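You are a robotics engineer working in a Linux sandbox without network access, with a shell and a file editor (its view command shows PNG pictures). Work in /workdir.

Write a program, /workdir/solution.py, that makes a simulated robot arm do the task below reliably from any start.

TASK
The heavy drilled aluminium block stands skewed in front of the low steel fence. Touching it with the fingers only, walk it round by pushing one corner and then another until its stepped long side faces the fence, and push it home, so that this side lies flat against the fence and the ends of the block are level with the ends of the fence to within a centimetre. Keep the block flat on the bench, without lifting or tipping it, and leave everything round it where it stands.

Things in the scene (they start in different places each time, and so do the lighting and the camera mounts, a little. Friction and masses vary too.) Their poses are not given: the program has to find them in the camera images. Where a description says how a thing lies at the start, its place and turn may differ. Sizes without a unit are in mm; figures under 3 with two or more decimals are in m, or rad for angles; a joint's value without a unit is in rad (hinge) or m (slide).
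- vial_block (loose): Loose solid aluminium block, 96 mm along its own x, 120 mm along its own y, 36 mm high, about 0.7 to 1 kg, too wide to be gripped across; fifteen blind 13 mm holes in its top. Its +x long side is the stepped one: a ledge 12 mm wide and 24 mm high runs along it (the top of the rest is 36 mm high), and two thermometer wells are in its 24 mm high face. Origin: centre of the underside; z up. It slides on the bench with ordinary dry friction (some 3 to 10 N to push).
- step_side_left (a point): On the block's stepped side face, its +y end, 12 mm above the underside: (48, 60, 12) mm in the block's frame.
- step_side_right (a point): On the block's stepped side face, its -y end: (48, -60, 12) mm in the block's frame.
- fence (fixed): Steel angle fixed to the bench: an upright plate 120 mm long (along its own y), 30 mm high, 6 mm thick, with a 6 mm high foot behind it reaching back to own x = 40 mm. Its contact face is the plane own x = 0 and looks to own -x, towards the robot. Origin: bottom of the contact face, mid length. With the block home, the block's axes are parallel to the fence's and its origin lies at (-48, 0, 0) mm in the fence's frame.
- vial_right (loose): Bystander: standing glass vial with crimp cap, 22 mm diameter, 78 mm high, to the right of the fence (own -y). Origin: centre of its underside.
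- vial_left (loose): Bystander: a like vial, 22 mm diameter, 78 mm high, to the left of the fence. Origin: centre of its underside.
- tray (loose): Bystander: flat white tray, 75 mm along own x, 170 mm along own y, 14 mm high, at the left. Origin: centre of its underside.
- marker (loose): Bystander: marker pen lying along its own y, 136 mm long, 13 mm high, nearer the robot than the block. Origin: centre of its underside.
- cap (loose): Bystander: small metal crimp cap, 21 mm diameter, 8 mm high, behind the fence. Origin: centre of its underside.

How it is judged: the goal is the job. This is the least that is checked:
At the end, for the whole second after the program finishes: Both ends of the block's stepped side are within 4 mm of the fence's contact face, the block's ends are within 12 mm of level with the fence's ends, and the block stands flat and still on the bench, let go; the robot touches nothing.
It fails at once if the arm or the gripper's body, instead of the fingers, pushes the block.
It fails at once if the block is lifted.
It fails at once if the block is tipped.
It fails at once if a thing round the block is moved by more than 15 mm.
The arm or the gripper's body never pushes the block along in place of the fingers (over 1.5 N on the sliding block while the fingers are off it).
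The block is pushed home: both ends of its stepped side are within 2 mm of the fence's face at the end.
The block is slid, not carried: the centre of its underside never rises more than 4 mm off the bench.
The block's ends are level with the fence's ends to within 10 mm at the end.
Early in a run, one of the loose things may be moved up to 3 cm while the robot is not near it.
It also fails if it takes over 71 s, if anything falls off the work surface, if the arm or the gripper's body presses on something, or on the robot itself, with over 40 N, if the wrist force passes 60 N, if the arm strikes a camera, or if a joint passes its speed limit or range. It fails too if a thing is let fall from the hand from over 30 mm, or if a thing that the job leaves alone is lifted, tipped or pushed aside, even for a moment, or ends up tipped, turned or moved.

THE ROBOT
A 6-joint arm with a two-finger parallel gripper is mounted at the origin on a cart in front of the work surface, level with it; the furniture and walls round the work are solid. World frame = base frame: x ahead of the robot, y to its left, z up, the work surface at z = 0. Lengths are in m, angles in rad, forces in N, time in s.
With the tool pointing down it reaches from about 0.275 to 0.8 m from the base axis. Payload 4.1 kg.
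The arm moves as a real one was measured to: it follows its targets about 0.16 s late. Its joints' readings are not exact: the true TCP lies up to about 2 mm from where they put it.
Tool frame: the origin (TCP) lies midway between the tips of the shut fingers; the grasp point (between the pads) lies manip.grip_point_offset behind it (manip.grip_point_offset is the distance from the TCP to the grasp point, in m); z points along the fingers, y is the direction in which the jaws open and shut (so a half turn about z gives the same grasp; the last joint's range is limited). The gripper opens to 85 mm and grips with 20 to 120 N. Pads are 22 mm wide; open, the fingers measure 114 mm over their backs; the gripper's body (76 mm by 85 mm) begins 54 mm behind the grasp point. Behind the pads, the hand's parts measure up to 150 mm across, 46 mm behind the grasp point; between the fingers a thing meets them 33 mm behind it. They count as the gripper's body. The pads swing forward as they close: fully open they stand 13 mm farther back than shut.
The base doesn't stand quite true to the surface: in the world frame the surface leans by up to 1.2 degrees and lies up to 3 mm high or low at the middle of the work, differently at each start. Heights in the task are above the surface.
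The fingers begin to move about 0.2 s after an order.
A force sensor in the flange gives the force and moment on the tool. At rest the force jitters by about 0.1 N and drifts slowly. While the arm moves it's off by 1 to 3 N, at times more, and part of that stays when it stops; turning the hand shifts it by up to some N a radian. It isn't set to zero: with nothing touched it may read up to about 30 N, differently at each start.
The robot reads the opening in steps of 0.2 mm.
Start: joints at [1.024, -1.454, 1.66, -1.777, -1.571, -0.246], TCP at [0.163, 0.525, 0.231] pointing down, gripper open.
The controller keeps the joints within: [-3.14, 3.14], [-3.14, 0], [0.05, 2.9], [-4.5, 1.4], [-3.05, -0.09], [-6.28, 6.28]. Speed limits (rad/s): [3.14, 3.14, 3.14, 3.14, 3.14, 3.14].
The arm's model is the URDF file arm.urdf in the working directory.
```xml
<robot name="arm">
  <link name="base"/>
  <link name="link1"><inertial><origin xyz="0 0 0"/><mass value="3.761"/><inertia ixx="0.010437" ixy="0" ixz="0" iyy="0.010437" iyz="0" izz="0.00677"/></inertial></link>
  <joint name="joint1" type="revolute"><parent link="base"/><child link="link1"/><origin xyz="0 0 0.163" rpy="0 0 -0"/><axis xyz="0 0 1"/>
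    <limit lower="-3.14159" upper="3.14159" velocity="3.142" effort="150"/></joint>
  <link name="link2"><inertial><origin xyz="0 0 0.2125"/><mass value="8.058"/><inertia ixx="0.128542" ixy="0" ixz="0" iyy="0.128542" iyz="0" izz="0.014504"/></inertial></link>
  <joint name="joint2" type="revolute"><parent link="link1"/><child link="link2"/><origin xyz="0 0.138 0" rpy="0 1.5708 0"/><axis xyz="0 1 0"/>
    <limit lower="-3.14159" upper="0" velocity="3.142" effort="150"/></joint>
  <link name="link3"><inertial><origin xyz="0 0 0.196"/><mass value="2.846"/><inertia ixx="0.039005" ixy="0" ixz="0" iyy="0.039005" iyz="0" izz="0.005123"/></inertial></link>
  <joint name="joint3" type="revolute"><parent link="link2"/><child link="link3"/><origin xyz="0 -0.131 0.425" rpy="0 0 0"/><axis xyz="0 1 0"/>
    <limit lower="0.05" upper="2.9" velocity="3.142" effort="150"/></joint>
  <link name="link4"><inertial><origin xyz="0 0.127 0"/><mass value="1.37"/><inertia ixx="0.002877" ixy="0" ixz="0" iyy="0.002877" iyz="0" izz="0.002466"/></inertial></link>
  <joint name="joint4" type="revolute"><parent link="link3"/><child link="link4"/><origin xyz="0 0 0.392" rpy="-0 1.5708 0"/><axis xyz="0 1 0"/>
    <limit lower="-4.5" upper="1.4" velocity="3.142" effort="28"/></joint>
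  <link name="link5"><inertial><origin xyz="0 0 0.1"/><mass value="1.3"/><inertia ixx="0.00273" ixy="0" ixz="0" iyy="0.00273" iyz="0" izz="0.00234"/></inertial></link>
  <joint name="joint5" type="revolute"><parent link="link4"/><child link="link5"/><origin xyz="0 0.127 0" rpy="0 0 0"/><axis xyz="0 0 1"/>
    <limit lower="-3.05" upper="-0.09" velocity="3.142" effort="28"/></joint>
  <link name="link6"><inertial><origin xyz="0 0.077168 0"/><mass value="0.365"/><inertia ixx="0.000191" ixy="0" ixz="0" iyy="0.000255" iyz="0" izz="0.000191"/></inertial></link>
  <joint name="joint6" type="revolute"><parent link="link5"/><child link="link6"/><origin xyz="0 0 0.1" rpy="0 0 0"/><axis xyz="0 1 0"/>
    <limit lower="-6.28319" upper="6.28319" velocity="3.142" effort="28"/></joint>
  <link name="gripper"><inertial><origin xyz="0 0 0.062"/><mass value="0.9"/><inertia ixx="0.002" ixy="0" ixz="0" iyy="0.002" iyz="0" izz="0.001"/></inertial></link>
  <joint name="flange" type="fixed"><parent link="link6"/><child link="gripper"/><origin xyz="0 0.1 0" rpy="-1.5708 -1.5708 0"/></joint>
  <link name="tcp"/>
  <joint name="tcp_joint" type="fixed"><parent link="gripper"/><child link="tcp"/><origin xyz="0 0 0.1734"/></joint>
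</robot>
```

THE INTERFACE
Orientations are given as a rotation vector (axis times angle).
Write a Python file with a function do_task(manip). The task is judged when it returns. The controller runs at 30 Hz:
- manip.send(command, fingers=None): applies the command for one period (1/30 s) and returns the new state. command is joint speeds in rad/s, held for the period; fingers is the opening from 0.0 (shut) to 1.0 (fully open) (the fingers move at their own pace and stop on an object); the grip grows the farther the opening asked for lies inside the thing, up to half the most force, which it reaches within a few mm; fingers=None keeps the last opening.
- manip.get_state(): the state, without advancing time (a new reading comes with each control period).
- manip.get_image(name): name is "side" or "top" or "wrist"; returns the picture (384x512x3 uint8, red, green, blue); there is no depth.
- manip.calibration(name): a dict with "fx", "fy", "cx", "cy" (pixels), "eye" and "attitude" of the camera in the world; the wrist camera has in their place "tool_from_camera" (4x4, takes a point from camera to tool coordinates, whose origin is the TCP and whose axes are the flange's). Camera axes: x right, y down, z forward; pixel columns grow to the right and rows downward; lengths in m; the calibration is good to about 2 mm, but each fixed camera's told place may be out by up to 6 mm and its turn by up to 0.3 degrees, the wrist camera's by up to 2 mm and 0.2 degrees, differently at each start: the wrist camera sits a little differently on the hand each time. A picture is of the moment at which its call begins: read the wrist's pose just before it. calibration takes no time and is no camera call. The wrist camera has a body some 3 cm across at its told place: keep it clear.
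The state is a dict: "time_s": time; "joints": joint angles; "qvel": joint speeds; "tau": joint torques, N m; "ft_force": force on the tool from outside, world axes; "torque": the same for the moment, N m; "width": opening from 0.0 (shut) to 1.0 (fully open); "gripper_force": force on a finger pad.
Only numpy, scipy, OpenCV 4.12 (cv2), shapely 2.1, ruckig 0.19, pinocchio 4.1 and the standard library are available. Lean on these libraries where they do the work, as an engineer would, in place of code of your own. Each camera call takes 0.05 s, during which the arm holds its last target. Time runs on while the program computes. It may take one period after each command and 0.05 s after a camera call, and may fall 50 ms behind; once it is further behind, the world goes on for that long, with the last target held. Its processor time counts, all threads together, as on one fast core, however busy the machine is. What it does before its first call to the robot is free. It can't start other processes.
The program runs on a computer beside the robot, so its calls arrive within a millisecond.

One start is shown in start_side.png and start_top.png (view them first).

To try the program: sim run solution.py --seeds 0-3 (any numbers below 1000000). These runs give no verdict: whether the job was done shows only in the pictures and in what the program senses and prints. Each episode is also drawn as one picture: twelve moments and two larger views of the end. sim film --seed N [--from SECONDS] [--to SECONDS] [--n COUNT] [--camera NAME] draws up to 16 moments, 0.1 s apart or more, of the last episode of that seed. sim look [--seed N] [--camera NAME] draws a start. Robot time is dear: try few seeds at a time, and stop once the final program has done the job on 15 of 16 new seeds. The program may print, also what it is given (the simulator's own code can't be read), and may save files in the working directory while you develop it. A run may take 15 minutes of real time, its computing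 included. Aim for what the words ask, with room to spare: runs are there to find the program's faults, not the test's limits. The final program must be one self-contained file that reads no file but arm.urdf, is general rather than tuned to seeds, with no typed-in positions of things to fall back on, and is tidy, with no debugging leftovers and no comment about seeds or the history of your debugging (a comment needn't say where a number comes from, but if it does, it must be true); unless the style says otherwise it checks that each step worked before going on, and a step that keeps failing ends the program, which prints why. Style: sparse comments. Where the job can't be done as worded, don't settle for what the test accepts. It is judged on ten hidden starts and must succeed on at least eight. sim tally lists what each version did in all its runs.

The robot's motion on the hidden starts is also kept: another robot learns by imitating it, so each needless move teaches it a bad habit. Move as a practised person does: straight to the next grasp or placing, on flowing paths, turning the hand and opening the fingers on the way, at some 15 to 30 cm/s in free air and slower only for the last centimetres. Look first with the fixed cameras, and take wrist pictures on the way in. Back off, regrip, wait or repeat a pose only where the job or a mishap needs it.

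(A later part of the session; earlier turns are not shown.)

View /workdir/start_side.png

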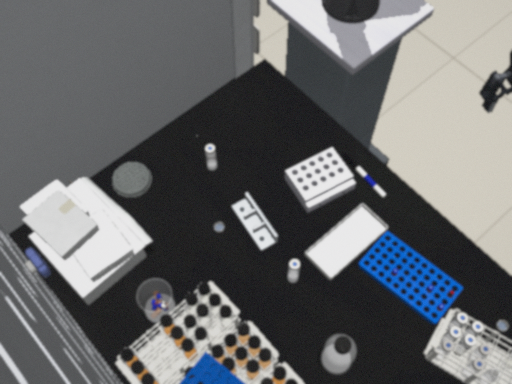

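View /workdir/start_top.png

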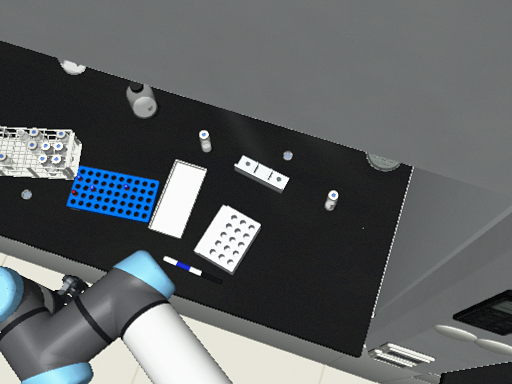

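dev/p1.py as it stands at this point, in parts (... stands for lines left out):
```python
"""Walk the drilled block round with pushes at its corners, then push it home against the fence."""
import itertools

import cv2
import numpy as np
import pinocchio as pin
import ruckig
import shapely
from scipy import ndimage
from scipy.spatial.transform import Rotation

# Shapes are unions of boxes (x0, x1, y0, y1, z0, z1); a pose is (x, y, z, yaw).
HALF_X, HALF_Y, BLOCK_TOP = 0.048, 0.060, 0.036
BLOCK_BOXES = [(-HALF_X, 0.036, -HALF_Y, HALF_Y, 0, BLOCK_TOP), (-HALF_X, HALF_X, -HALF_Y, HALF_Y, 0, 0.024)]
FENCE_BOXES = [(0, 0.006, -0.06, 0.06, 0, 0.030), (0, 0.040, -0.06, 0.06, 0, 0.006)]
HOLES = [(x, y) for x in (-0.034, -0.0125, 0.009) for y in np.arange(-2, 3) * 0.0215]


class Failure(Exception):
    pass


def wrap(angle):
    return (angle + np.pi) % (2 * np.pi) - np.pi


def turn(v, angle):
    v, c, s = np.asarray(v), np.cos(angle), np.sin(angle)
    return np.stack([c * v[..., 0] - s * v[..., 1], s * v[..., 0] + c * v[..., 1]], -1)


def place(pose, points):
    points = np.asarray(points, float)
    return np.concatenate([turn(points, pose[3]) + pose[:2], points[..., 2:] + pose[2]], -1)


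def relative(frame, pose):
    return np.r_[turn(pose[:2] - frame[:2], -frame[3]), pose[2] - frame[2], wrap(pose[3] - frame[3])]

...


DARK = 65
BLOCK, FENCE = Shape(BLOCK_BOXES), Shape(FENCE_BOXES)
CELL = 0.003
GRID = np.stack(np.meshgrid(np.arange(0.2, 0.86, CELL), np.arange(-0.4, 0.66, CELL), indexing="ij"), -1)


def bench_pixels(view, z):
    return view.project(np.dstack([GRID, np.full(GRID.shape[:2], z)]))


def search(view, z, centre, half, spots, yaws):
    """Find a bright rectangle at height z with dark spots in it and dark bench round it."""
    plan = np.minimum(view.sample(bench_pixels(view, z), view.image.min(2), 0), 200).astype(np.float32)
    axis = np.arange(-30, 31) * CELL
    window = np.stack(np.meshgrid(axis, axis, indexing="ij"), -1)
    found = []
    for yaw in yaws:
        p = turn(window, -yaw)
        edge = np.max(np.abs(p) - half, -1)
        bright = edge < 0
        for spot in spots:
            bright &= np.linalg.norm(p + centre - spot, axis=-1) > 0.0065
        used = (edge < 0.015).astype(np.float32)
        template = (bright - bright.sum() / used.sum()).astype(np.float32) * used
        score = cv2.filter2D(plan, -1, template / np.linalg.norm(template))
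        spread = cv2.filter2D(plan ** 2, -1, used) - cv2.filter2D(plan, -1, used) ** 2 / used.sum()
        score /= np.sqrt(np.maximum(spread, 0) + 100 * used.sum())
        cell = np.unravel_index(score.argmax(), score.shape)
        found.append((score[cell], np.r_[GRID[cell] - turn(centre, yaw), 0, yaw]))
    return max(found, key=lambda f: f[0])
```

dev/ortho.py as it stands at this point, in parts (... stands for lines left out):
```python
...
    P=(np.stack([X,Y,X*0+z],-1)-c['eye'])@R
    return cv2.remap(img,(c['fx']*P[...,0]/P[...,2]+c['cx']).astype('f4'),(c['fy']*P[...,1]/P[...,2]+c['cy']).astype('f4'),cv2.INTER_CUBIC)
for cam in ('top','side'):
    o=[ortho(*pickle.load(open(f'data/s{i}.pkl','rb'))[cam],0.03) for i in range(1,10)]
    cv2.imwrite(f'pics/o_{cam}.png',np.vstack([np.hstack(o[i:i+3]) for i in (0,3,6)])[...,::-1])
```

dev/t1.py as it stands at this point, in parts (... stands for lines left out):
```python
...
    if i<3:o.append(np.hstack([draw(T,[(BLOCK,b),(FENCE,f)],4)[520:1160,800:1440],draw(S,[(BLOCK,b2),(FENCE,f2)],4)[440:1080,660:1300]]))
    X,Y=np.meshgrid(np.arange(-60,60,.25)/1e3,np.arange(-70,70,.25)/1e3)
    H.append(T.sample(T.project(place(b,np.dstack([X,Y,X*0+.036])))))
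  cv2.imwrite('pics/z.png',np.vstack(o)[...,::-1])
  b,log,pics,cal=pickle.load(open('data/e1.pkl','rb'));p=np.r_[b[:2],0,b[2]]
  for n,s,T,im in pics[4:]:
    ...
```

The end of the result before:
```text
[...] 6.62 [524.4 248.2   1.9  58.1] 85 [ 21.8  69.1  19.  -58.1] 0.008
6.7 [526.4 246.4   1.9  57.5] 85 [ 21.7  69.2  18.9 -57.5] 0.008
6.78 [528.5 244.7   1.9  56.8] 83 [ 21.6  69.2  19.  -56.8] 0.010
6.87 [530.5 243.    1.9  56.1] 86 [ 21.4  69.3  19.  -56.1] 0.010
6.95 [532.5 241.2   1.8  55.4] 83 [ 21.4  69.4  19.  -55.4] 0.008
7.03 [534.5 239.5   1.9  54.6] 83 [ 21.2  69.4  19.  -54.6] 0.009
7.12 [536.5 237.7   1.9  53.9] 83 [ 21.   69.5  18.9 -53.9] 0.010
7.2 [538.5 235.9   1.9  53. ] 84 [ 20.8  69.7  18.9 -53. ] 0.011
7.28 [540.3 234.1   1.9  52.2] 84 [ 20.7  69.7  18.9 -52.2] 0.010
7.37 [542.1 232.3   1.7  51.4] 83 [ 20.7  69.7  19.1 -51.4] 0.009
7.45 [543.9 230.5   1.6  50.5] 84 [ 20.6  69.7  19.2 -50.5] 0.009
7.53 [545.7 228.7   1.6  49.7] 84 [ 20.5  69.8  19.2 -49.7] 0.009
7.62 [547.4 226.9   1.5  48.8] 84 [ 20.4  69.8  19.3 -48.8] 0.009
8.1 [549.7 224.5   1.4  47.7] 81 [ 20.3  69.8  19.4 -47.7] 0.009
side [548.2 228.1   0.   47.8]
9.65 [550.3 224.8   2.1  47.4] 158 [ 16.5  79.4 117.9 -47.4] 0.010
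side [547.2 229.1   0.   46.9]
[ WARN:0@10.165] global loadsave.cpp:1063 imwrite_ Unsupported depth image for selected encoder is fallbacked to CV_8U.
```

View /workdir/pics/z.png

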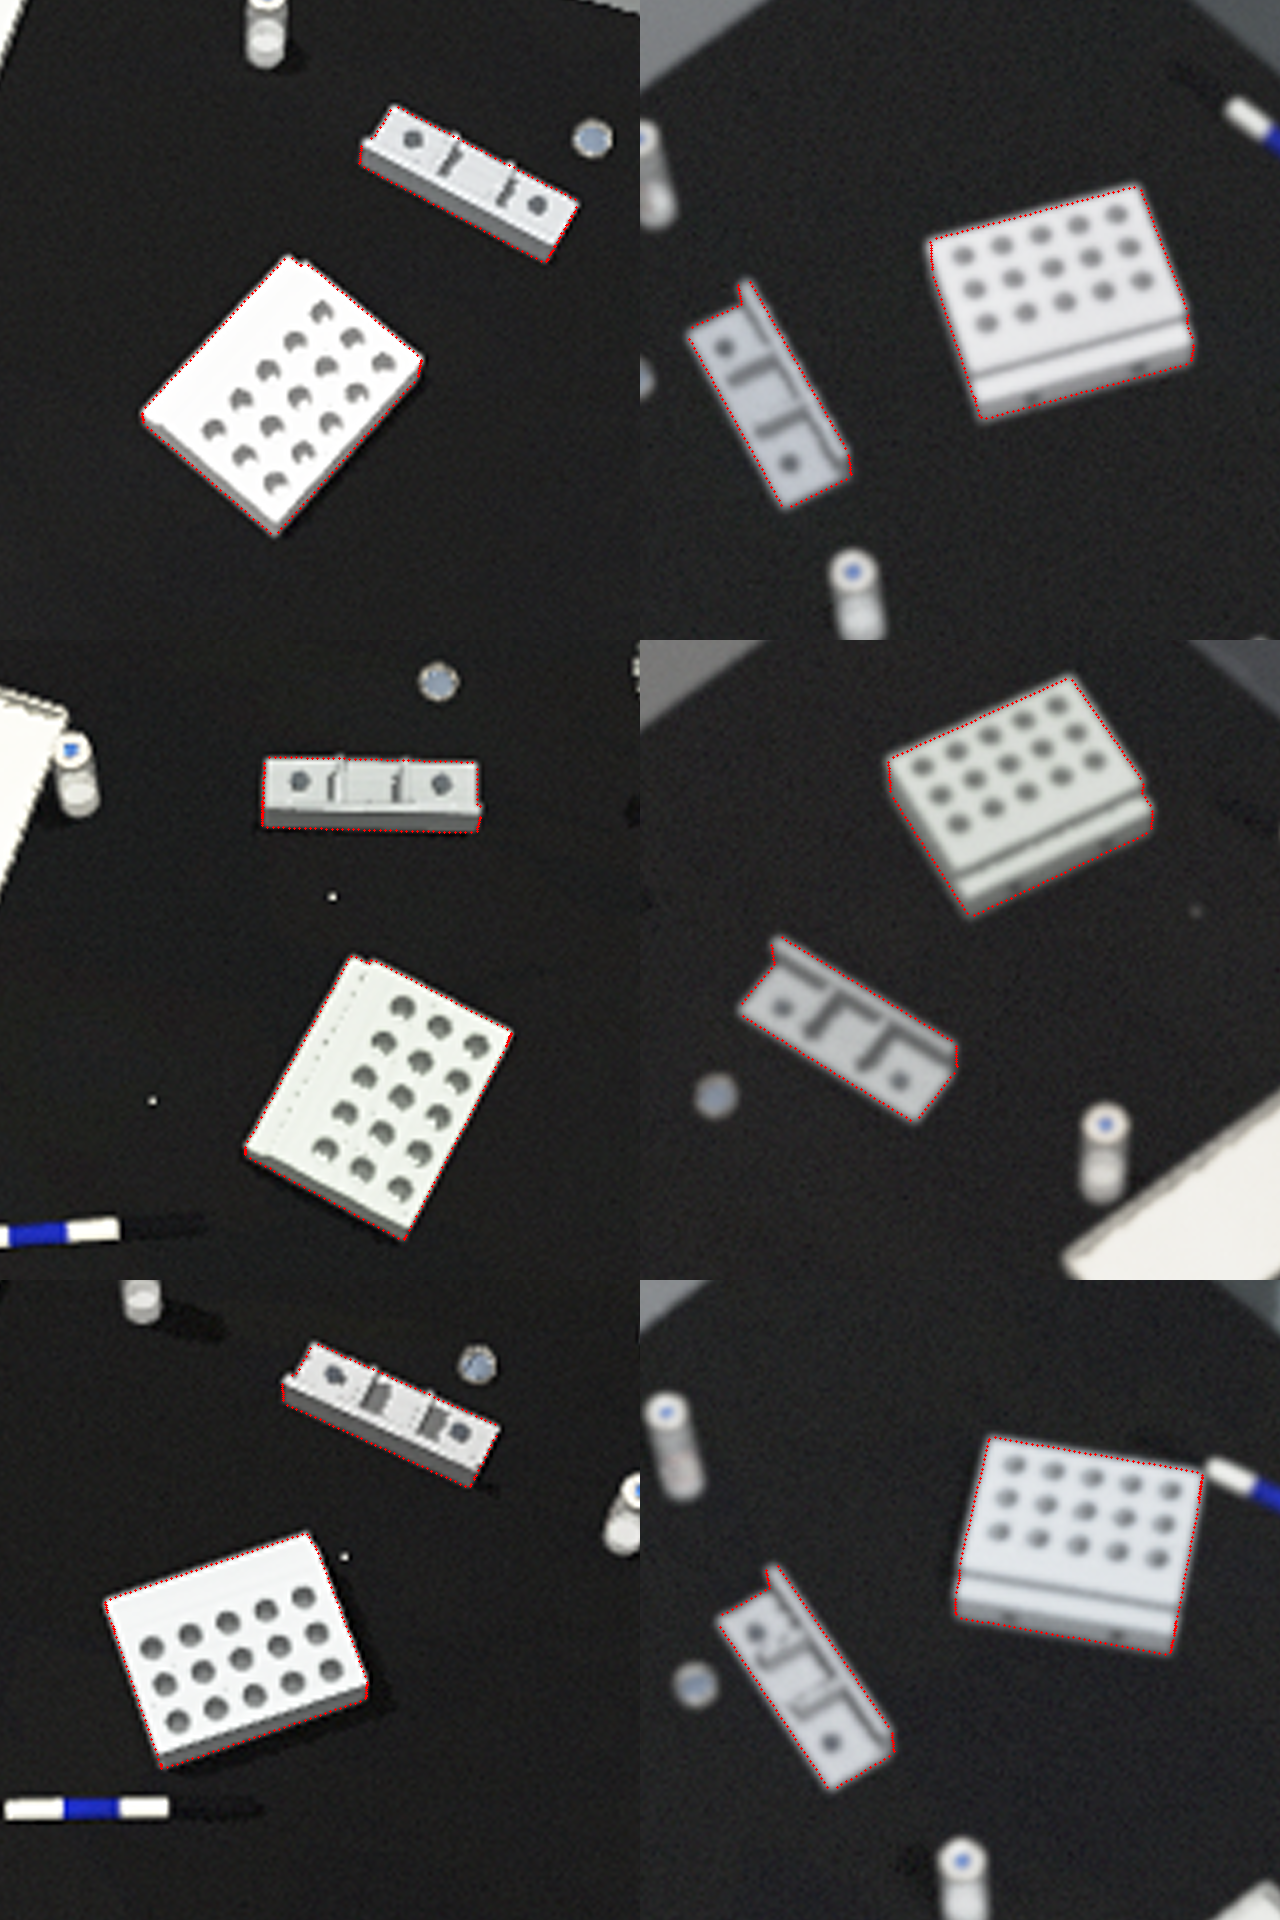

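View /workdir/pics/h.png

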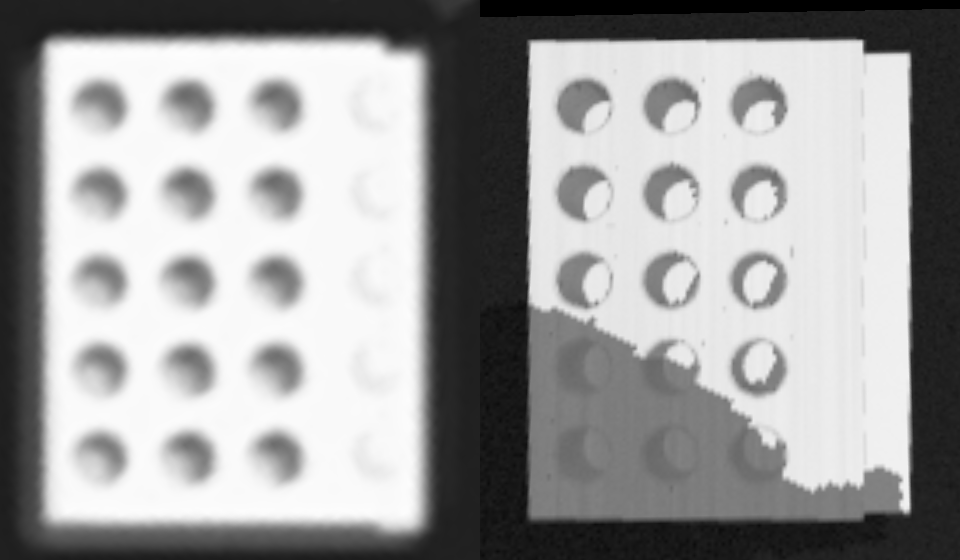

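```bash
cd /workdir; python3 - <<'E'
p=open('dev/p1.py').read()
vision=p[p.index('class Failure'):p.index('DARK = 65')]
head='''"""Walk the drilled block round with pushes at its corners, then push it home against the fence."""
import itertools
from collections import namedtuple

import cv2
import numpy as np
import pinocchio as pin
import ruckig
import shapely
from scipy import ndimage
from scipy.spatial.transform import Rotation

# Shapes are unions of boxes (x0, x1, y0, y1, z0, z1); a pose is (x, y, z, yaw).
HALF_X, HALF_Y, BLOCK_TOP = 0.048, 0.060, 0.036
BLOCK_BOXES = [(-HALF_X, 0.036, -HALF_Y, HALF_Y, 0, BLOCK_TOP), (-HALF_X, HALF_X, -HALF_Y, HALF_Y, 0, 0.024)]
FENCE_BOXES = [(0, 0.006, -0.06, 0.06, 0, 0.030), (0, 0.040, -0.06, 0.06, 0, 0.006)]
BACK_HOLES = [(-0.034, 0.022 * i, BLOCK_TOP) for i in range(-2, 3)]
MARKER_LENGTH = 0.136
DARK = 65                       # the bench is darker than this grey level
MIN_SUPPORT = 0.04              # length of outline needed to trust a fit

DT = 1 / 30
TIME_LIMIT = 62
TIP = np.array([0.010, 0.006])  # half size of the shut fingertips, along and across the push
LOW, HIGH = 0.012, 0.021        # fingertip heights: LOW meets the ledge, HIGH clears marker and tray
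OVER, HOVER = 0.058, 0.13
STANDOFF = 0.011
SPREAD, SPREAD_RISE = 0.65, 0.004   # opening for two-finger pushes, and how far it draws the tips back
LEAD = np.radians(10)           # the hand is turned ahead of the block, so the tip's outer edge pushes
FRICTION_RADIUS = 0.066         # of the block's elliptical limit surface on the bench
SLANT_RANGE = np.radians([-15, 24])  # of the force from the face's normal, towards the corner
SQUARE = np.radians(7)          # skew that a two-finger push takes out
STEER = 0.33                    # sideways travel per forward travel in a two-finger push
MAX_FORCE = 32


'''
rest='''BLOCK, FENCE = Shape(BLOCK_BOXES), Shape(FENCE_BOXES)


def grid(xs, ys):
    return np.stack(np.meshgrid(xs, ys, indexing="ij"), -1)


def at_height(points, z):
    return np.concatenate([points, np.full(points.shape[:-1] + (1,), z)], -1)


def search(view, z, half, yaws):
    """Poses of the best matches to a pale rectangle at height z with dark bench round it."""
    cell = 0.006
    cells = grid(np.arange(0.2, 0.86, cell), np.arange(-0.5, 0.7, cell))
    pale = np.clip((view.image.min(2).astype(np.float32) - DARK) / 40, 0, 1)
    plan = view.sample(view.project(at_height(cells, z)), cv2.blur(pale, (3, 3)), 0)
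    window = grid(*[np.arange(-16, 17) * cell] * 2)
    found = []
    for yaw in yaws:
        edge = np.max(np.abs(turn(window, -yaw)) - half, -1)
        inside, rim = edge < 0, (edge > 0.002) & (edge < 0.016)
        score = cv2.filter2D(plan, -1, (inside / inside.sum() - rim / rim.sum()).astype(np.float32))
        best = np.unravel_index(score.argmax(), score.shape)
        found.append((score[best], np.r_[cells[best], 0, yaw]))
    return [pose for _, pose in sorted(found, key=lambda f: -f[0])[:3]]


def best_fit(shape, view, guesses, name):
    pose, support = max((shape.fit(view, guess, 0.02) for guess in guesses), key=lambda fit: fit[1])
    if support < MIN_SUPPORT:
        raise Failure(f"cannot find the {name}")
    return pose


def find_block(view):
    pose = best_fit(BLOCK, view, search(view, 0.03, (HALF_X, HALF_Y), np.radians(range(0, 180, 12))), "block")
    # A row of holes runs close to the plain long side, but not to the stepped one.
    blurred = cv2.blur(view.grey, (3, 3))
    pose = min((pose, pose + [0, 0, 0, np.pi]),
               key=lambda p: view.sample(view.project(place(p, BACK_HOLES))[None], blurred).mean())
    return best_fit(BLOCK, view, [pose], "block")


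def find_fence(view):
    middles = search(view, 0.01, (0.022, 0.06), np.radians(range(-40, 41, 10)))
    return best_fit(FENCE, view, [compose(m, np.array([-0.02, 0, 0, 0])) for m in middles], "fence")


def find_bench_corner(view, block):
    """The bench's near right corner, where the tall cabinet beside it begins."""
    def first_pale(lines):
        profile = np.median(view.sample(view.project(at_height(lines, 0)), outside=255), axis=1)
        return lines[np.argmax(profile > 1.4 * np.minimum.accumulate(profile) + 8), 0]

    steps = np.arange(0, 1, 0.001)
    y = first_pale(grid(block[0] + steps[:150:10], block[1] - steps).transpose(1, 0, 2))[1]
    x = first_pale(grid(block[0] - steps, y + steps[20:80:5]))[0]
    return np.array([x, y])


class Clutter:
    """Distances to the things round the block, mapped in the fence's frame."""
    CELL = 0.003
    CELLS = grid(np.arange(-0.36, 0.09, CELL), np.arange(-0.3, 0.3, CELL))

    def __init__(self):
        self.taken = np.zeros(self.CELLS.shape[:2], np.uint8)

    def update(self, view, block, fence, last_row):
        pixels = view.project(place(fence, at_height(self.CELLS, 0.008)))
        level = view.sample(pixels, view.image.max(2).astype(np.float32))
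        known = shapely.union(BLOCK.silhouette(view, block), FENCE.silhouette(view, fence))
        known = known.buffer(0.006 * view.focal[0] / np.linalg.norm(block[:3] - view.eye), quad_segs=2)
        seen = np.isfinite(level) & (pixels[..., 1] < last_row) & ~shapely.contains_xy(known, pixels)
        self.taken[seen] = level[seen] > DARK + 10
        self.taken[shapely.contains_xy(footprint(relative(fence, block)), self.CELLS)] = 0
        things = cv2.morphologyEx(self.taken, cv2.MORPH_OPEN, np.ones((2, 2), np.uint8))
        things = (ndimage.binary_opening(self.taken, np.ones((2, 2)))).astype(np.uint8)
        tall = np.zeros_like(things)
        for contour in cv2.findContours(things, cv2.RETR_EXTERNAL, cv2.CHAIN_APPROX_SIMPLE)[0]:
            middle, size, angle = cv2.minAreaRect(contour)
            width, length = (np.sort(size) + 1) * self.CELL
            if width < 0.02 and 0.04 < length < MARKER_LENGTH:
                # The marker's black cap does not show on the bench, and may be at either end.
                size = np.where(np.array(size) == max(size), (2 * MARKER_LENGTH - length) / self.CELL, size)
                cv2.fillPoly(things, [np.int32(np.round(cv2.boxPoints((middle, tuple(size), angle))))], 1)
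            elif 0.016 < width < 0.045:
                cv2.fillPoly(tall, [contour], 1)
        self.to_any, self.to_tall = (cv2.distanceTransform(1 - m, cv2.DIST_L2, 5) * self.CELL
                                     for m in (things, tall))

    def distance(self, points, tall=False):
        cell = np.clip(np.rint((points - self.CELLS[0, 0]) / self.CELL).astype(int), 0, np.array(self.taken.shape) - 1)
        return (self.to_tall if tall else self.to_any)[cell[..., 0], cell[..., 1]]


def footprint(pose):
    return shapely.Polygon(turn(RIM[:4], pose[3]) + pose[:2])


RIM = np.array([(1, 1), (-1, 1), (-1, -1), (1, -1), (1, 0), (0, 1), (-1, 0), (0, -1)]) * [HALF_X, HALF_Y]


# ---------------------------------------------------------------- arm

class Lean:
    """How far the hand must lean to the left, by TCP position, to keep the wrist off the cabinet."""
    CELL = 0.01
    CELLS = grid(np.arange(0.15, 0.8, CELL), np.arange(-0.2, 0.7, CELL))

    def __init__(self, corner):
        leans = np.radians(np.arange(0, 20.1, 0.5))
        x, y = self.CELLS[..., :1], self.CELLS[..., 1:] + 0.273 * np.sin(leans)
        radius = np.hypot(x, y)
        pan = np.arctan2(y, x) - np.arcsin(0.134 / radius)
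        # The end of joint 4's housing, as a ball of 45 mm radius, is kept 22 mm clear.
        out = np.sqrt(radius ** 2 - 0.134 ** 2) - 0.1
        ball = turn(np.stack([out, np.full_like(out, -0.013)], -1), pan)
        clear = np.linalg.norm(np.maximum((ball - corner) * [-1, 1], 0), axis=-1) > 0.045 + 0.022
        clear[..., -1] = True
        self.table = ndimage.gaussian_filter(leans[clear.argmax(-1)], 1.5, mode="nearest")

    def __call__(self, points):
        cell = np.reshape((points - self.CELLS[0, 0]) / self.CELL, (-1, 2))
        return ndimage.map_coordinates(self.table, cell.T, order=1, mode="nearest").reshape(np.shape(points)[:-1])


class Arm:
    """Jerk-limited control of the downward hand's pose, one period at a time."""

    def __init__(self, manip, model, lean):
        self.manip, self.model, self.data, self.lean = manip, model, model.createData(), lean
        self.frame = model.getFrameId("tcp")
        self.state = manip.get_state()
        self.joints = np.array(self.state["joints"])
        self.fingers = 0.0
        tool = self.tool(self.joints)
        self.pose = np.r_[tool[:3, 3], np.arctan2(tool[1, 0], tool[0, 0])]
        self.generator, self.now, self.next = ruckig.Ruckig(4, DT), ruckig.InputParameter(4), ruckig.OutputParameter(4)
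        self.now.current_position = self.pose.tolist()
        self.now.max_acceleration = [0.8, 0.8, 0.9, 5.0]
        self.now.max_jerk = [7.0, 7.0, 8.0, 35.0]

    def tool(self, joints):
        pin.framesForwardKinematics(self.model, self.data, np.asarray(joints))
        return self.data.oMf[self.frame].homogeneous.copy()

    def towards(self, goal, rise_first=False):
        """One period on the way to a pose; returns the time still needed."""
        way = np.abs(goal[:2] - self.pose[:2]) + 0.02
        self.now.control_interface = ruckig.ControlInterface.Position
        self.now.max_velocity = [*(0.29 * way / np.linalg.norm(way)), 0.2, 1.9]
        self.now.target_position, self.now.target_velocity = list(goal), [0.0] * 4
        timed, free = ruckig.Synchronization.Time, ruckig.Synchronization.No
        self.now.per_dof_synchronization = [timed, timed, free if rise_first else timed, timed]
        self.advance()
        return self.next.trajectory.duration - self.next.time

    def glide(self, velocity):
        self.now.control_interface = ruckig.ControlInterface.Velocity
        self.now.target_velocity = list(velocity)
        self.now.per_dof_synchronization = [ruckig.Synchronization.No] * 4
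        self.advance()

    def advance(self):
        self.generator.update(self.now, self.next)
        self.next.pass_to_input(self.now)
        self.pose = np.array(self.next.new_position)
        attitude = Rotation.from_euler("xzx", [np.pi, self.pose[3], -self.lean(self.pose[:2])]).as_matrix()
        joints = self.joints.copy()
        for _ in range(3):
            tool = self.tool(joints)
            error = np.r_[self.pose[:3] - tool[:3, 3], pin.log3(attitude @ tool[:3, :3].T)]
            jac = pin.computeFrameJacobian(self.model, self.data, joints, self.frame, pin.LOCAL_WORLD_ALIGNED)
            joints += np.linalg.solve(jac, error)
        speeds = (joints - self.joints) / DT
        speeds /= max(1, np.abs(speeds).max() / 2.7)
        self.joints += speeds * DT
        self.state = self.manip.send(speeds, self.fingers)

    def wrist_view(self):
        tool = self.tool(self.manip.get_state()["joints"])
        return View(self.manip.get_image("wrist"), self.manip.calibration("wrist"), tool), tool[:3, 3]

    def load(self):
        """Force in the bench's plane and moment about the vertical, not zeroed."""
        return np.r_[self.state["ft_force"][:2], self.state["torque"][2]]

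    def nearest_yaw(self, yaw):
        yaw = self.pose[3] + wrap(yaw - self.pose[3])
        return yaw if abs(yaw) < 4 else wrap(yaw)


# ---------------------------------------------------------------- planning

# A place to push, in the frame of its face: `heading` is the inward normal in the block's frame,
# `depth` the face's distance from the centre, `offset` the distance to the left of the face's middle.
Spot = namedtuple("Spot", "heading depth offset height")
CLOCKWISE = np.array([Spot(-np.pi / 2, HALF_Y, 0.038, LOW), Spot(-np.pi / 2, HALF_Y, 0.026, HIGH),
                      Spot(0, HALF_X, 0.050, HIGH), Spot(np.pi / 2, HALF_Y, 0.038, HIGH),
                      Spot(np.pi, HALF_X, 0.050, LOW)])
# Corner pushes in turn: rows of CLOCKWISE, slants of the force, and shares of the whole turn.
Plan = namedtuple("Plan", "spots slants shares")


def corner_spot(index, side):
    """Side 1 turns the block clockwise; side -1 is its mirror image."""
    return Spot(*np.moveaxis(CLOCKWISE[index] * [side, 1, side, 1], -1, 0))


def turn_rate(spot, slant):
    """The block's turn per distance its centre slides, under a finger that does not slip."""
    return -(spot.offset * np.cos(slant) + spot.depth * np.sin(slant)) / FRICTION_RADIUS ** 2


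def arc(direction, rate, angle):
    """How far the centre moves while the block turns by `angle`."""
    return np.stack([np.sin(direction + angle) - np.sin(direction),
                     np.cos(direction) - np.cos(direction + angle)], -1) / np.asarray(rate)[..., None]


def over(value, limit, scale):
    return (np.maximum(value - limit, 0) / scale) ** 2


class Planner:
    """Chooses corner pushes that leave the block square to the fence and in line with it."""

    def __init__(self, clutter, lean):
        self.clutter, self.lean, self.random = clutter, lean, np.random.default_rng(0)

    def costs(self, plans, block, fence, hand_yaw):
        start = relative(fence, block)
        side = np.sign(start[3])
        spot, slants = corner_spot(plans.spots, side), side * plans.slants
        rates, turns = turn_rate(spot, slants), -start[3] * plans.shares
        yaws = start[3] + np.cumsum(turns, 1) - turns
        partial = turns[..., None] * np.linspace(0, 1, 4)
        path = arc((yaws + spot.heading + slants)[..., None], rates[..., None], partial)
        moves = path[:, :, -1]
        path = path + (start[:2] + np.cumsum(moves, 1) - moves)[:, :, None]
        yaws = yaws[..., None] + partial
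        facing = yaws + spot.heading[..., None]
        behind = (spot.depth + TIP[0])[..., None] + [STANDOFF, 0, 0, STANDOFF]
        finger = path + turn(np.stack([-behind, spot.offset[..., None] + 0 * behind], -1), facing)
        rim = path[:, :, 1:, None] + turn(RIM, yaws[:, :, 1:, None])

        risk = over(rim[..., 0].max((2, 3)), -0.014, 0.005) + over(finger[..., 0].max(2), -0.03, 0.005)
        risk += over(-self.clutter.distance(rim).min((2, 3)), -0.018, 0.005)
        risk += over(-self.clutter.distance(finger).min(2), -0.032, 0.004) * (spot.height < HIGH)
        risk += over(-self.clutter.distance(finger, tall=True).min(2), -0.07, 0.008)
        risk += over(self.lean(turn(finger, fence[3]) + fence[:2]).max(2), 0.1, 0.2)
        risk += 0.4 * (plans.slants / SLANT_RANGE[1]) ** 2
        swings = wrap(np.c_[facing[..., 0], np.zeros(len(path))]
                      - np.c_[np.full(len(path), hand_yaw - fence[3]), facing[..., -1]])
        end = path[:, -1, -1]
        run = np.maximum(-HALF_X - end[:, 0], 0)
        aside = np.abs(end[:, 1]) / (0.003 + 0.15 * run)
        return ((1 + risk + 5 * np.abs(turns / rates)).sum(1) + 0.4 * np.abs(swings).sum(1)
                + np.minimum(aside ** 2, 3 + aside) + over(-run, -0.04, 0.02))

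    def vary(self, plan, count, size, least):
        shape = (count, len(plan.spots))
        noise = size * self.random.normal(size=(2, *shape))
        noise[:, 0] = 0
        shares = np.maximum(plan.shares + 0.4 * noise[1], least)
        return Plan(np.broadcast_to(plan.spots, shape), np.clip(plan.slants + 0.5 * noise[0], *SLANT_RANGE),
                    shares / shares.sum(1, keepdims=True))

    def best(self, plans, *situation, bias=0):
        costs = self.costs(plans, *situation) + bias
        return costs.min(), Plan(*(column[costs.argmin()] for column in plans))

    def choose(self, lengths, block, fence, hand_yaw):
        situation = (block, fence, hand_yaw)
        least = min(0.3, np.radians(14) / abs(relative(fence, block)[3]))
        options = []
        for length in lengths:
            orders = [o for o in itertools.product(range(len(CLOCKWISE)), repeat=length)
                      if np.all(np.diff(CLOCKWISE[list(o), 0]))]
            count = 40 * len(orders) // length if length < 3 else 500
            spots = np.resize(orders, (count, length))
            shares = least + (1 - length * least) * self.random.dirichlet(np.ones(length), count)
            plans = Plan(spots, self.random.uniform(0, SLANT_RANGE[1], spots.shape), shares)
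            ranking = np.argsort(self.costs(plans, *situation))
            firsts = np.sort(np.unique(spots[ranking], axis=0, return_index=True)[1])
            for i in ranking[firsts[:3 if length == 2 else 1]]:
                plan = Plan(*(column[i] for column in plans))
                for size in (0.3, 0.1):
                    cost, plan = self.best(self.vary(plan, 70, size, least), *situation)
                options.append((cost, plan))
        return min(options, key=lambda option: option[0])[1]

    def adjust(self, plan, block, fence, hand_yaw):
        """Small changes to the plan under way, from where the block has really got to."""
        least = np.minimum(plan.shares, 0.2) * (np.arange(len(plan.spots)) > 0) + 1e-3
        plans = self.vary(plan, 100, 0.12, least)
        return self.best(plans, block, fence, hand_yaw, bias=8 * (plans.slants[:, 0] - plan.slants[0]) ** 2)[1]


# ---------------------------------------------------------------- the job

class Job:
    def __init__(self, manip):
        cv2.setNumThreads(1)
        model = pin.buildModelFromUrdf("arm.urdf")
        self.manip = manip
        top, side = self.fixed_view("top"), self.fixed_view("side")
        self.block, self.fence = find_block(top), find_fence(top)
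        self.side_fence = best_fit(FENCE, side, [self.fence], "fence from the side")
        self.clutter = Clutter()
        self.clutter.update(top, self.block, self.fence, np.inf)
        lean = Lean(find_bench_corner(top, self.block))
        self.arm, self.planner = Arm(manip, model, lean), Planner(self.clutter, lean)
        self.corners_pushed, self.misses = 0, 0
        self.pushed_along = None

    def fixed_view(self, name):
        return View(self.manip.get_image(name), self.manip.calibration(name))

    def offset(self):
        return relative(self.fence, self.block)

    def report(self, what):
        x, y, _, yaw = self.offset()
        print(f"{self.arm.state['time_s']:.1f} s, {what}: block {(-HALF_X - x) * 1e3:.1f} mm short of home, "
              f"{y * 1e3:.1f} mm aside, skewed {np.degrees(yaw):.1f} deg")

    def track(self, guess):
        """Update the block's pose from the wrist camera; returns where the TCP was, or None."""
        view, tcp = self.arm.wrist_view()
        pose, support = BLOCK.fit(view, guess, 0.012, 0.0005)
        if support < MIN_SUPPORT:
            self.misses += 1
            return None
        self.block, self.misses = pose, 0
        return tcp

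    def block_from_side(self, reach):
        """The block's pose in the fence's frame, as the side camera sees the two."""
        view = self.fixed_view("side")
        pose, support = BLOCK.fit(view, compose(self.side_fence, self.offset() * [1, 1, 0, 1]), reach)
        return relative(self.side_fence, pose) if support > 2 * MIN_SUPPORT else None

    def place_fence(self, offset):
        """Put the fence in the wrist camera's world, by way of the block that both cameras see."""
        self.fence = compose(self.block, relative(offset, np.zeros(4)))

    def survey(self):
        """From above: find the block again, in case it has been moved, and what lies round it."""
        view, _ = self.arm.wrist_view()
        offset = self.block_from_side(0.04)
        if offset is None:
            offset = relative(self.side_fence, find_block(self.fixed_view("side")))
        self.block = compose(self.fence, offset)
        pose, support = BLOCK.fit(view, self.block, 0.02, 0.004)
        if support < MIN_SUPPORT:
            return False
        self.block, self.misses = pose, 0
        self.place_fence(offset)
        self.clutter.update(view, self.block, self.fence, 222)
        return True

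    def hand_pose(self, spot, lead, gap=STANDOFF):
        """The hand's pose with the fingertips `gap` short of a spot on the block."""
        facing = self.block[3] + spot.heading
        tip = self.block[:2] + turn([-spot.depth - gap, spot.offset], facing)
        lean = self.arm.lean(tip)
        overhang = max(0, lean * np.sin(facing)) * (BLOCK_TOP - spot.height)
        xy = tip - turn(TIP * [1, -np.sign(lead)], facing + lead) - turn([overhang, 0], facing)
        return np.r_[xy, self.block[2] + spot.height + TIP[0] * lean, self.arm.nearest_yaw(facing + lead)]

    def back_off(self, height):
        """Take the fingers off the face last pushed, rising to `height` above the bench."""
        arm, start = self.arm, self.arm.pose
        goal = start.copy()
        if self.pushed_along is not None:
            goal[:2] -= turn([STANDOFF, 0], self.pushed_along)
            while np.linalg.norm(arm.pose[:2] - goal[:2]) > STANDOFF - 0.002:
                arm.towards(goal)
        goal[2] = max(start[2], self.block[2] + height)
        while (arm.pose[2] < min(goal[2] - 0.003, self.block[2] + BLOCK_TOP + 0.004)
               or np.linalg.norm(arm.pose[:2] - goal[:2]) > 0.004):
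            arm.towards(goal, rise_first=True)
        self.pushed_along = None
        return goal

    def fly_in(self):
        self.back_off(OVER)
        for _ in range(3):
            goal = self.hand_pose(*self.next_push()[1:3])
            goal[2] = self.block[2] + HOVER
            while self.arm.towards(goal) > 0.25:
                pass
            if self.survey():
                return self.report("seen from the wrist")
        raise Failure("the wrist camera cannot find the block")

    def reach(self, spot, lead, fingers):
        """Bring the fingertips down in front of a spot, over the block if it is in the way."""
        arm = self.arm
        goal = self.hand_pose(spot, lead)
        after_push = self.pushed_along is not None
        same_face = after_push and abs(wrap(self.pushed_along - self.block[3] - spot.heading)) < 0.5
        arm.fingers = fingers
        self.back_off(0 if same_face else OVER)
        if after_push and self.track(self.block) is not None:
            offset = self.block_from_side(0.012)
            if offset is not None:
                self.place_fence(offset)
            self.report("after the push")
        goal = self.hand_pose(spot, lead)
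        if not same_face:
            above = np.r_[goal[:2], self.block[2] + OVER, goal[3]]
            while (shapely.LineString([arm.pose[:2], goal[:2]]).distance(footprint(self.block)) < 0.017
                   or np.linalg.norm(arm.pose[:2] - goal[:2]) > 0.015 or abs(arm.pose[3] - goal[3]) > 0.25):
                if arm.towards(above, rise_first=arm.pose[2] < above[2]) <= 0:
                    break
        while arm.towards(goal) > 0.12 or abs(arm.state["width"] - fingers) > 0.1 and arm.state["time_s"] < TIME_LIMIT:
            pass

    def push_corner(self, plan, spot, lead):
        """Turn the block by a push near a corner, following the arc on which the finger does not slip."""
        arm, side = self.arm, np.sign(spot.offset)
        self.reach(spot, lead, 0.0)
        unloaded, seen_at = arm.load(), arm.pose[:2]
        end_yaw = side * self.offset()[3] * (1 - plan.shares[0])
        ahead, actual = self.block, spot
        for tick in itertools.count():
            look = tick % 5 == 4
            if look:
                tcp = self.track(self.block + 0.5 * (ahead - self.block))
                seen_at = seen_at if tcp is None else tcp[:2]
            facing, touch = self.block[3] + spot.heading, self.hand_pose(spot, lead, 0)
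            depth, slip = turn(seen_at - touch[:2], -facing)
            actual = spot._replace(offset=spot.offset + slip)
            slant = side * plan.slants[0] - side * 40 * max(0, side * slip - 0.003)
            rate = turn_rate(actual, slant)
            flow = np.array([np.cos(slant) - rate * actual.offset, np.sin(slant) - rate * spot.depth])

            # The arm lags: steer by where the block will be when it has caught up.
            entered = turn(arm.pose[:2] - touch[:2], -facing)[0] - max(depth, 0)
            angle = rate * max(entered, 0) / flow[0]
            ahead = self.block + np.r_[arc(facing + slant, rate, angle), 0, angle]
            skew = side * wrap(ahead[3] - self.fence[3])
            if look and skew - end_yaw > 0.08:
                plan = plan._replace(shares=np.r_[skew - end_yaw, end_yaw * plan.shares[1:]
                                                  / max(plan.shares[1:].sum(), 1e-9)] / skew)
                plan = self.planner.adjust(plan, ahead, self.fence, arm.pose[3])
                end_yaw = skew * (1 - plan.shares[0])
            travel = (skew - end_yaw) / abs(rate) * np.linalg.norm(flow)
            if travel < 0.0005:
                break
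            trouble = self.trouble(unloaded, tick) or abs(slip) > 0.011 and "the finger slipped"
            if trouble:
                print("corner push stopped:", trouble)
                break

            facing = ahead[3] + spot.heading
            speed = min(0.075 if entered > 0.002 else 0.045, 0.015 + 4 * travel)
            if entered < 0:
                velocity, spin = turn([speed, -4 * turn(arm.pose[:2] - touch[:2], -facing)[1]], facing), 0
            else:
                velocity, spin = turn(flow, facing) * speed / np.linalg.norm(flow), rate * speed / np.linalg.norm(flow)
            spin += 2 * wrap(facing + lead - arm.pose[3])
            velocity -= spin * turn(TIP * [1, side], arm.pose[3] + np.pi / 2)
            arm.glide([*velocity, 4 * (touch[2] - arm.pose[2]), spin])
        self.block, self.pushed_along = ahead, ahead[3] + spot.heading
        self.corners_pushed += 1

    def trouble(self, unloaded, tick):
        if np.linalg.norm((self.arm.load() - unloaded)[:2]) > MAX_FORCE:
            return "too much force"
        if self.misses >= 3:
            return "lost sight of the block"
        if tick * DT > 8:
            return "the block does not get there"
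        return None

    def push_flat(self, spot):
        """Slide the block, held square by two fingers: into line with the fence, or home against it."""
        arm, home = self.arm, spot.heading == 0
        self.reach(spot, 0, SPREAD)
        facing = self.fence[3] + spot.heading
        unloaded, seen_at, forces, sliding = arm.load(), arm.pose[:2], [], []
        ahead = self.block
        for tick in itertools.count():
            if tick % 5 == 4:
                tcp = self.track(self.block + 0.5 * (ahead - self.block))
                seen_at = seen_at if tcp is None else tcp[:2]
            touch = self.hand_pose(spot, 0, 0)
            lag = turn(arm.pose[:2] - seen_at, -facing)
            entered = lag[0] + min(turn(seen_at - touch[:2], -facing)[0], 0)
            ahead = self.block + np.r_[turn(lag, facing) * max(entered, 0) / max(lag[0], 1e-6), 0, 0]
            left, aside = turn(place(self.fence, [-HALF_X, 0, 0])[:2] - ahead[:2], -facing)

            forces.append(-turn((arm.load() - unloaded)[:2], -facing)[0])
            if entered > 0 and left > 0.006 and forces[-1] > 1.5:
                sliding.append(forces[-1])
            drag = np.median(sliding) if len(sliding) > 5 else 7.0
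            if home and left < 0.012 and min(forces[-2:]) > drag + 4:
                self.seat(facing, unloaded, min(2 * drag + 4, 20))
                break
            if not home and left < 0.0005:
                break
            trouble = self.trouble(unloaded, tick) or left < -0.012 and "no fence was felt"
            if trouble:
                print("flat push stopped:", trouble)
                break

            speed = np.clip(3 * (left - min(entered, 0) - 0.003 * home), 0.007, 0.08 if entered > 0.002 else 0.045)
            slope = np.clip(aside / max(0.6 * left, 0.008), -STEER, STEER) if home and entered > 0 and left > 0 else 0
            arm.glide([*turn([speed, speed * slope], facing), 4 * (touch[2] - arm.pose[2]),
                       5 * wrap(facing - arm.pose[3])])
        self.block, self.pushed_along = ahead, facing

    def seat(self, facing, unloaded, force):
        """Press the block on the fence, yielding sideways and in yaw so that it comes to lie flat."""
        settled = 0
        for _ in range(45):
            load = self.arm.load() - unloaded
            error = turn(load[:2], -facing) + [force, 0]
            settled = settled + 1 if error[0] < 0.25 * force and abs(load[2]) < 0.012 * force else 0
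            if settled >= 6:
                return
            velocity = np.clip(2.5e-4 * error, -0.004, 0.004)
            self.arm.glide([*turn(velocity, facing), 0, np.clip(0.1 * load[2], -0.04, 0.04)])

    def withdraw_and_check(self):
        """Lift the hand clear, and see block and fence in one wrist picture."""
        goal = self.back_off(OVER)
        goal[:3] = place(self.fence, [-0.085, 0, HOVER + 0.02])
        while self.arm.towards(goal, rise_first=True) > 0:
            pass
        for _ in range(4):
            self.arm.towards(goal)
        view, _ = self.arm.wrist_view()
        block, block_support = BLOCK.fit(view, self.block, 0.015, 0.002)
        fence, fence_support = FENCE.fit(view, np.r_[self.fence[:2], block[2], self.fence[3]], 0.012)
        if block_support < MIN_SUPPORT or fence_support < MIN_SUPPORT / 2:
            raise Failure("the block was pushed to the fence, but the result cannot be seen")
        self.block, self.fence = block, fence
        self.report("let go")
        ends = place(self.offset(), [(HALF_X, HALF_Y, 0), (HALF_X, -HALF_Y, 0)])
        return ends[:, 0].min() > -0.0017 and abs(self.offset()[1]) < 0.006

    def next_push(self):
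        """The plan of corner pushes, if any are needed, and the spot and hand lead of the next push."""
        x, y, _, yaw = self.offset()
        if abs(yaw) > SQUARE:
            lengths = (2, 3) if self.corners_pushed == 0 else (1, 2)
            plan = self.planner.choose(lengths, self.block, self.fence, self.arm.pose[3])
            return plan, corner_spot(plan.spots[0], np.sign(yaw)), -np.sign(yaw) * LEAD
        heading, depth = 0, HALF_X
        if abs(y) > 0.005 + STEER * max(-HALF_X - x - 0.005, 0):
            heading, depth = -np.sign(y) * np.pi / 2, HALF_Y
        tips = [x, y] + turn([(-depth - TIP[0] - STANDOFF, side) for side in (-0.035, 0, 0.035)], yaw + heading)
        height = LOW + 0.003 if self.clutter.distance(tips).min() > 0.025 else HIGH
        return None, Spot(heading, depth, 0, height - SPREAD_RISE), 0

    def run(self):
        self.report("start")
        self.fly_in()
        for _ in range(10):
            if self.arm.state["time_s"] > TIME_LIMIT - 6:
                raise Failure("out of time")
            if self.misses >= 3:
                self.fly_in()
            plan, spot, lead = self.next_push()
            if plan:
                self.push_corner(plan, spot, lead)
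            else:
                self.push_flat(spot)
                if spot.heading == 0 and self.withdraw_and_check():
                    return
        raise Failure("the block is not home after ten pushes")

    def stop(self):
        goal = self.back_off(OVER)
        while self.arm.towards(goal) > 0:
            pass


def do_task(manip):
    job = None
    try:
        job = Job(manip)
        job.run()
        print("done: the block is home")
    except Failure as why:
        print("giving up:", why)
        if job:
            job.stop()
'''
rest=rest.replace('''        things = cv2.morphologyEx(self.taken, cv2.MORPH_OPEN, np.ones((2, 2), np.uint8))
        things = (ndimage.binary_opening(self.taken, np.ones((2, 2)))).astype''','''        things = ndimage.binary_opening(self.taken, np.ones((2, 2))).astype''')
open('solution.py','w').write(head+vision+rest)
E
cat > dev/t2.py <<'E'
import sys,pickle,time;sys.path.insert(0,'.')
from solution import *
np.set_printoptions(precision=1,suppress=True,linewidth=200)
K=np.array([1e3,1e3,1e3,57.3])
class M:
    def __init__(s,d):s.d=d
    def get_image(s,n):return s.d[n][0]
    def calibration(s,n):return s.d[n][1]
    def get_state(s):return s.d['state']
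o=[]
for i in range(10):
    m=M(pickle.load(open(f'data/s{i}.pkl','rb')))
    t=time.process_time();j=Job(m);t1=time.process_time();p,s,l=j.next_push();t2=time.process_time()
    c=j.planner.costs(Plan(*[a[None] for a in p]),j.block,j.fence,j.arm.pose[3])
    print(i,j.offset()*K,find_bench_corner(j.fixed_view('top'),j.block)*1e3,(find_block(j.fixed_view('side'))-j.block)*K,p.spots,np.degrees(p.slants),p.shares*j.offset()[3]*57.3,c,'%.2f %.3f'%(t1-t,t2-t1))
    im=np.dstack([j.clutter.taken*255,(j.clutter.to_any==0)*120,(j.clutter.to_tall==0)*255]).astype('u1');im=cv2.resize(im,None,fx=2,fy=2,interpolation=0)
    px=lambda P:np.int32(((P-Clutter.CELLS[0,0])/.0015)[...,::-1])
    b=j.offset();y0=b[3]
    for k in range(len(p.spots)):
        sp=corner_spot(p.spots[k],1);r=turn_rate(sp,p.slants[k])
        for a in np.linspace(0,-y0*p.shares[k],4):
            q=b+np.r_[arc(b[3]+sp.heading+p.slants[k],r,a),0,a]
            cv2.polylines(im,[px(turn(RIM[:4],q[3])+q[:2])],True,(200,200,200));cv2.circle(im,px(q[:2]+turn([-sp.depth,sp.offset],q[3]+sp.heading)).tolist(),3,(0,0,255),-1)
        b=q
    cv2.line(im,px(np.array([0,.06])).tolist(),px(np.array([0,-.06])).tolist(),(0,255,255),2)
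    o.append(im[::-1,::-1])
cv2.imwrite('pics/z.png',np.vstack([np.hstack(o[:5]),np.hstack(o[5:])]))
print(np.degrees(j.arm.lean(grid(np.arange(.3,.6,.05),np.arange(.1,.3,.025)))))
E
python3 dev/t2.py
```

View /workdir/pics/z.png

```text
Traceback (most recent call last):
  File "/workdir/dev/t2.py", line 13, in <module>
    t=time.process_time();j=Job(m);t1=time.process_time();p,s,l=j.next_push();t2=time.process_time()
                            ~~~^^^
  File "/workdir/solution.py", line 470, in __init__
    self.clutter.update(top, self.block, self.fence, np.inf)
    ~~~~~~~~~~~~~~~~~~~^^^^^^^^^^^^^^^^^^^^^^^^^^^^^^^^^^^^^
  File "/workdir/solution.py", line 233, in update
    seen = np.isfinite(level) & (pixels[..., 1] < last_row) & ~shapely.contains_xy(known, pixels)
           ~~~~~~~~~~~~~~~~~~~~~~~~~~~~~~~~~~~~~~~~~~~~~~~~~^~~~~~~~~~~~~~~~~~~~~~~~~~~~~~~~~~~~~
ValueError: operands could not be broadcast together with shapes (150,200) (150,2)
```

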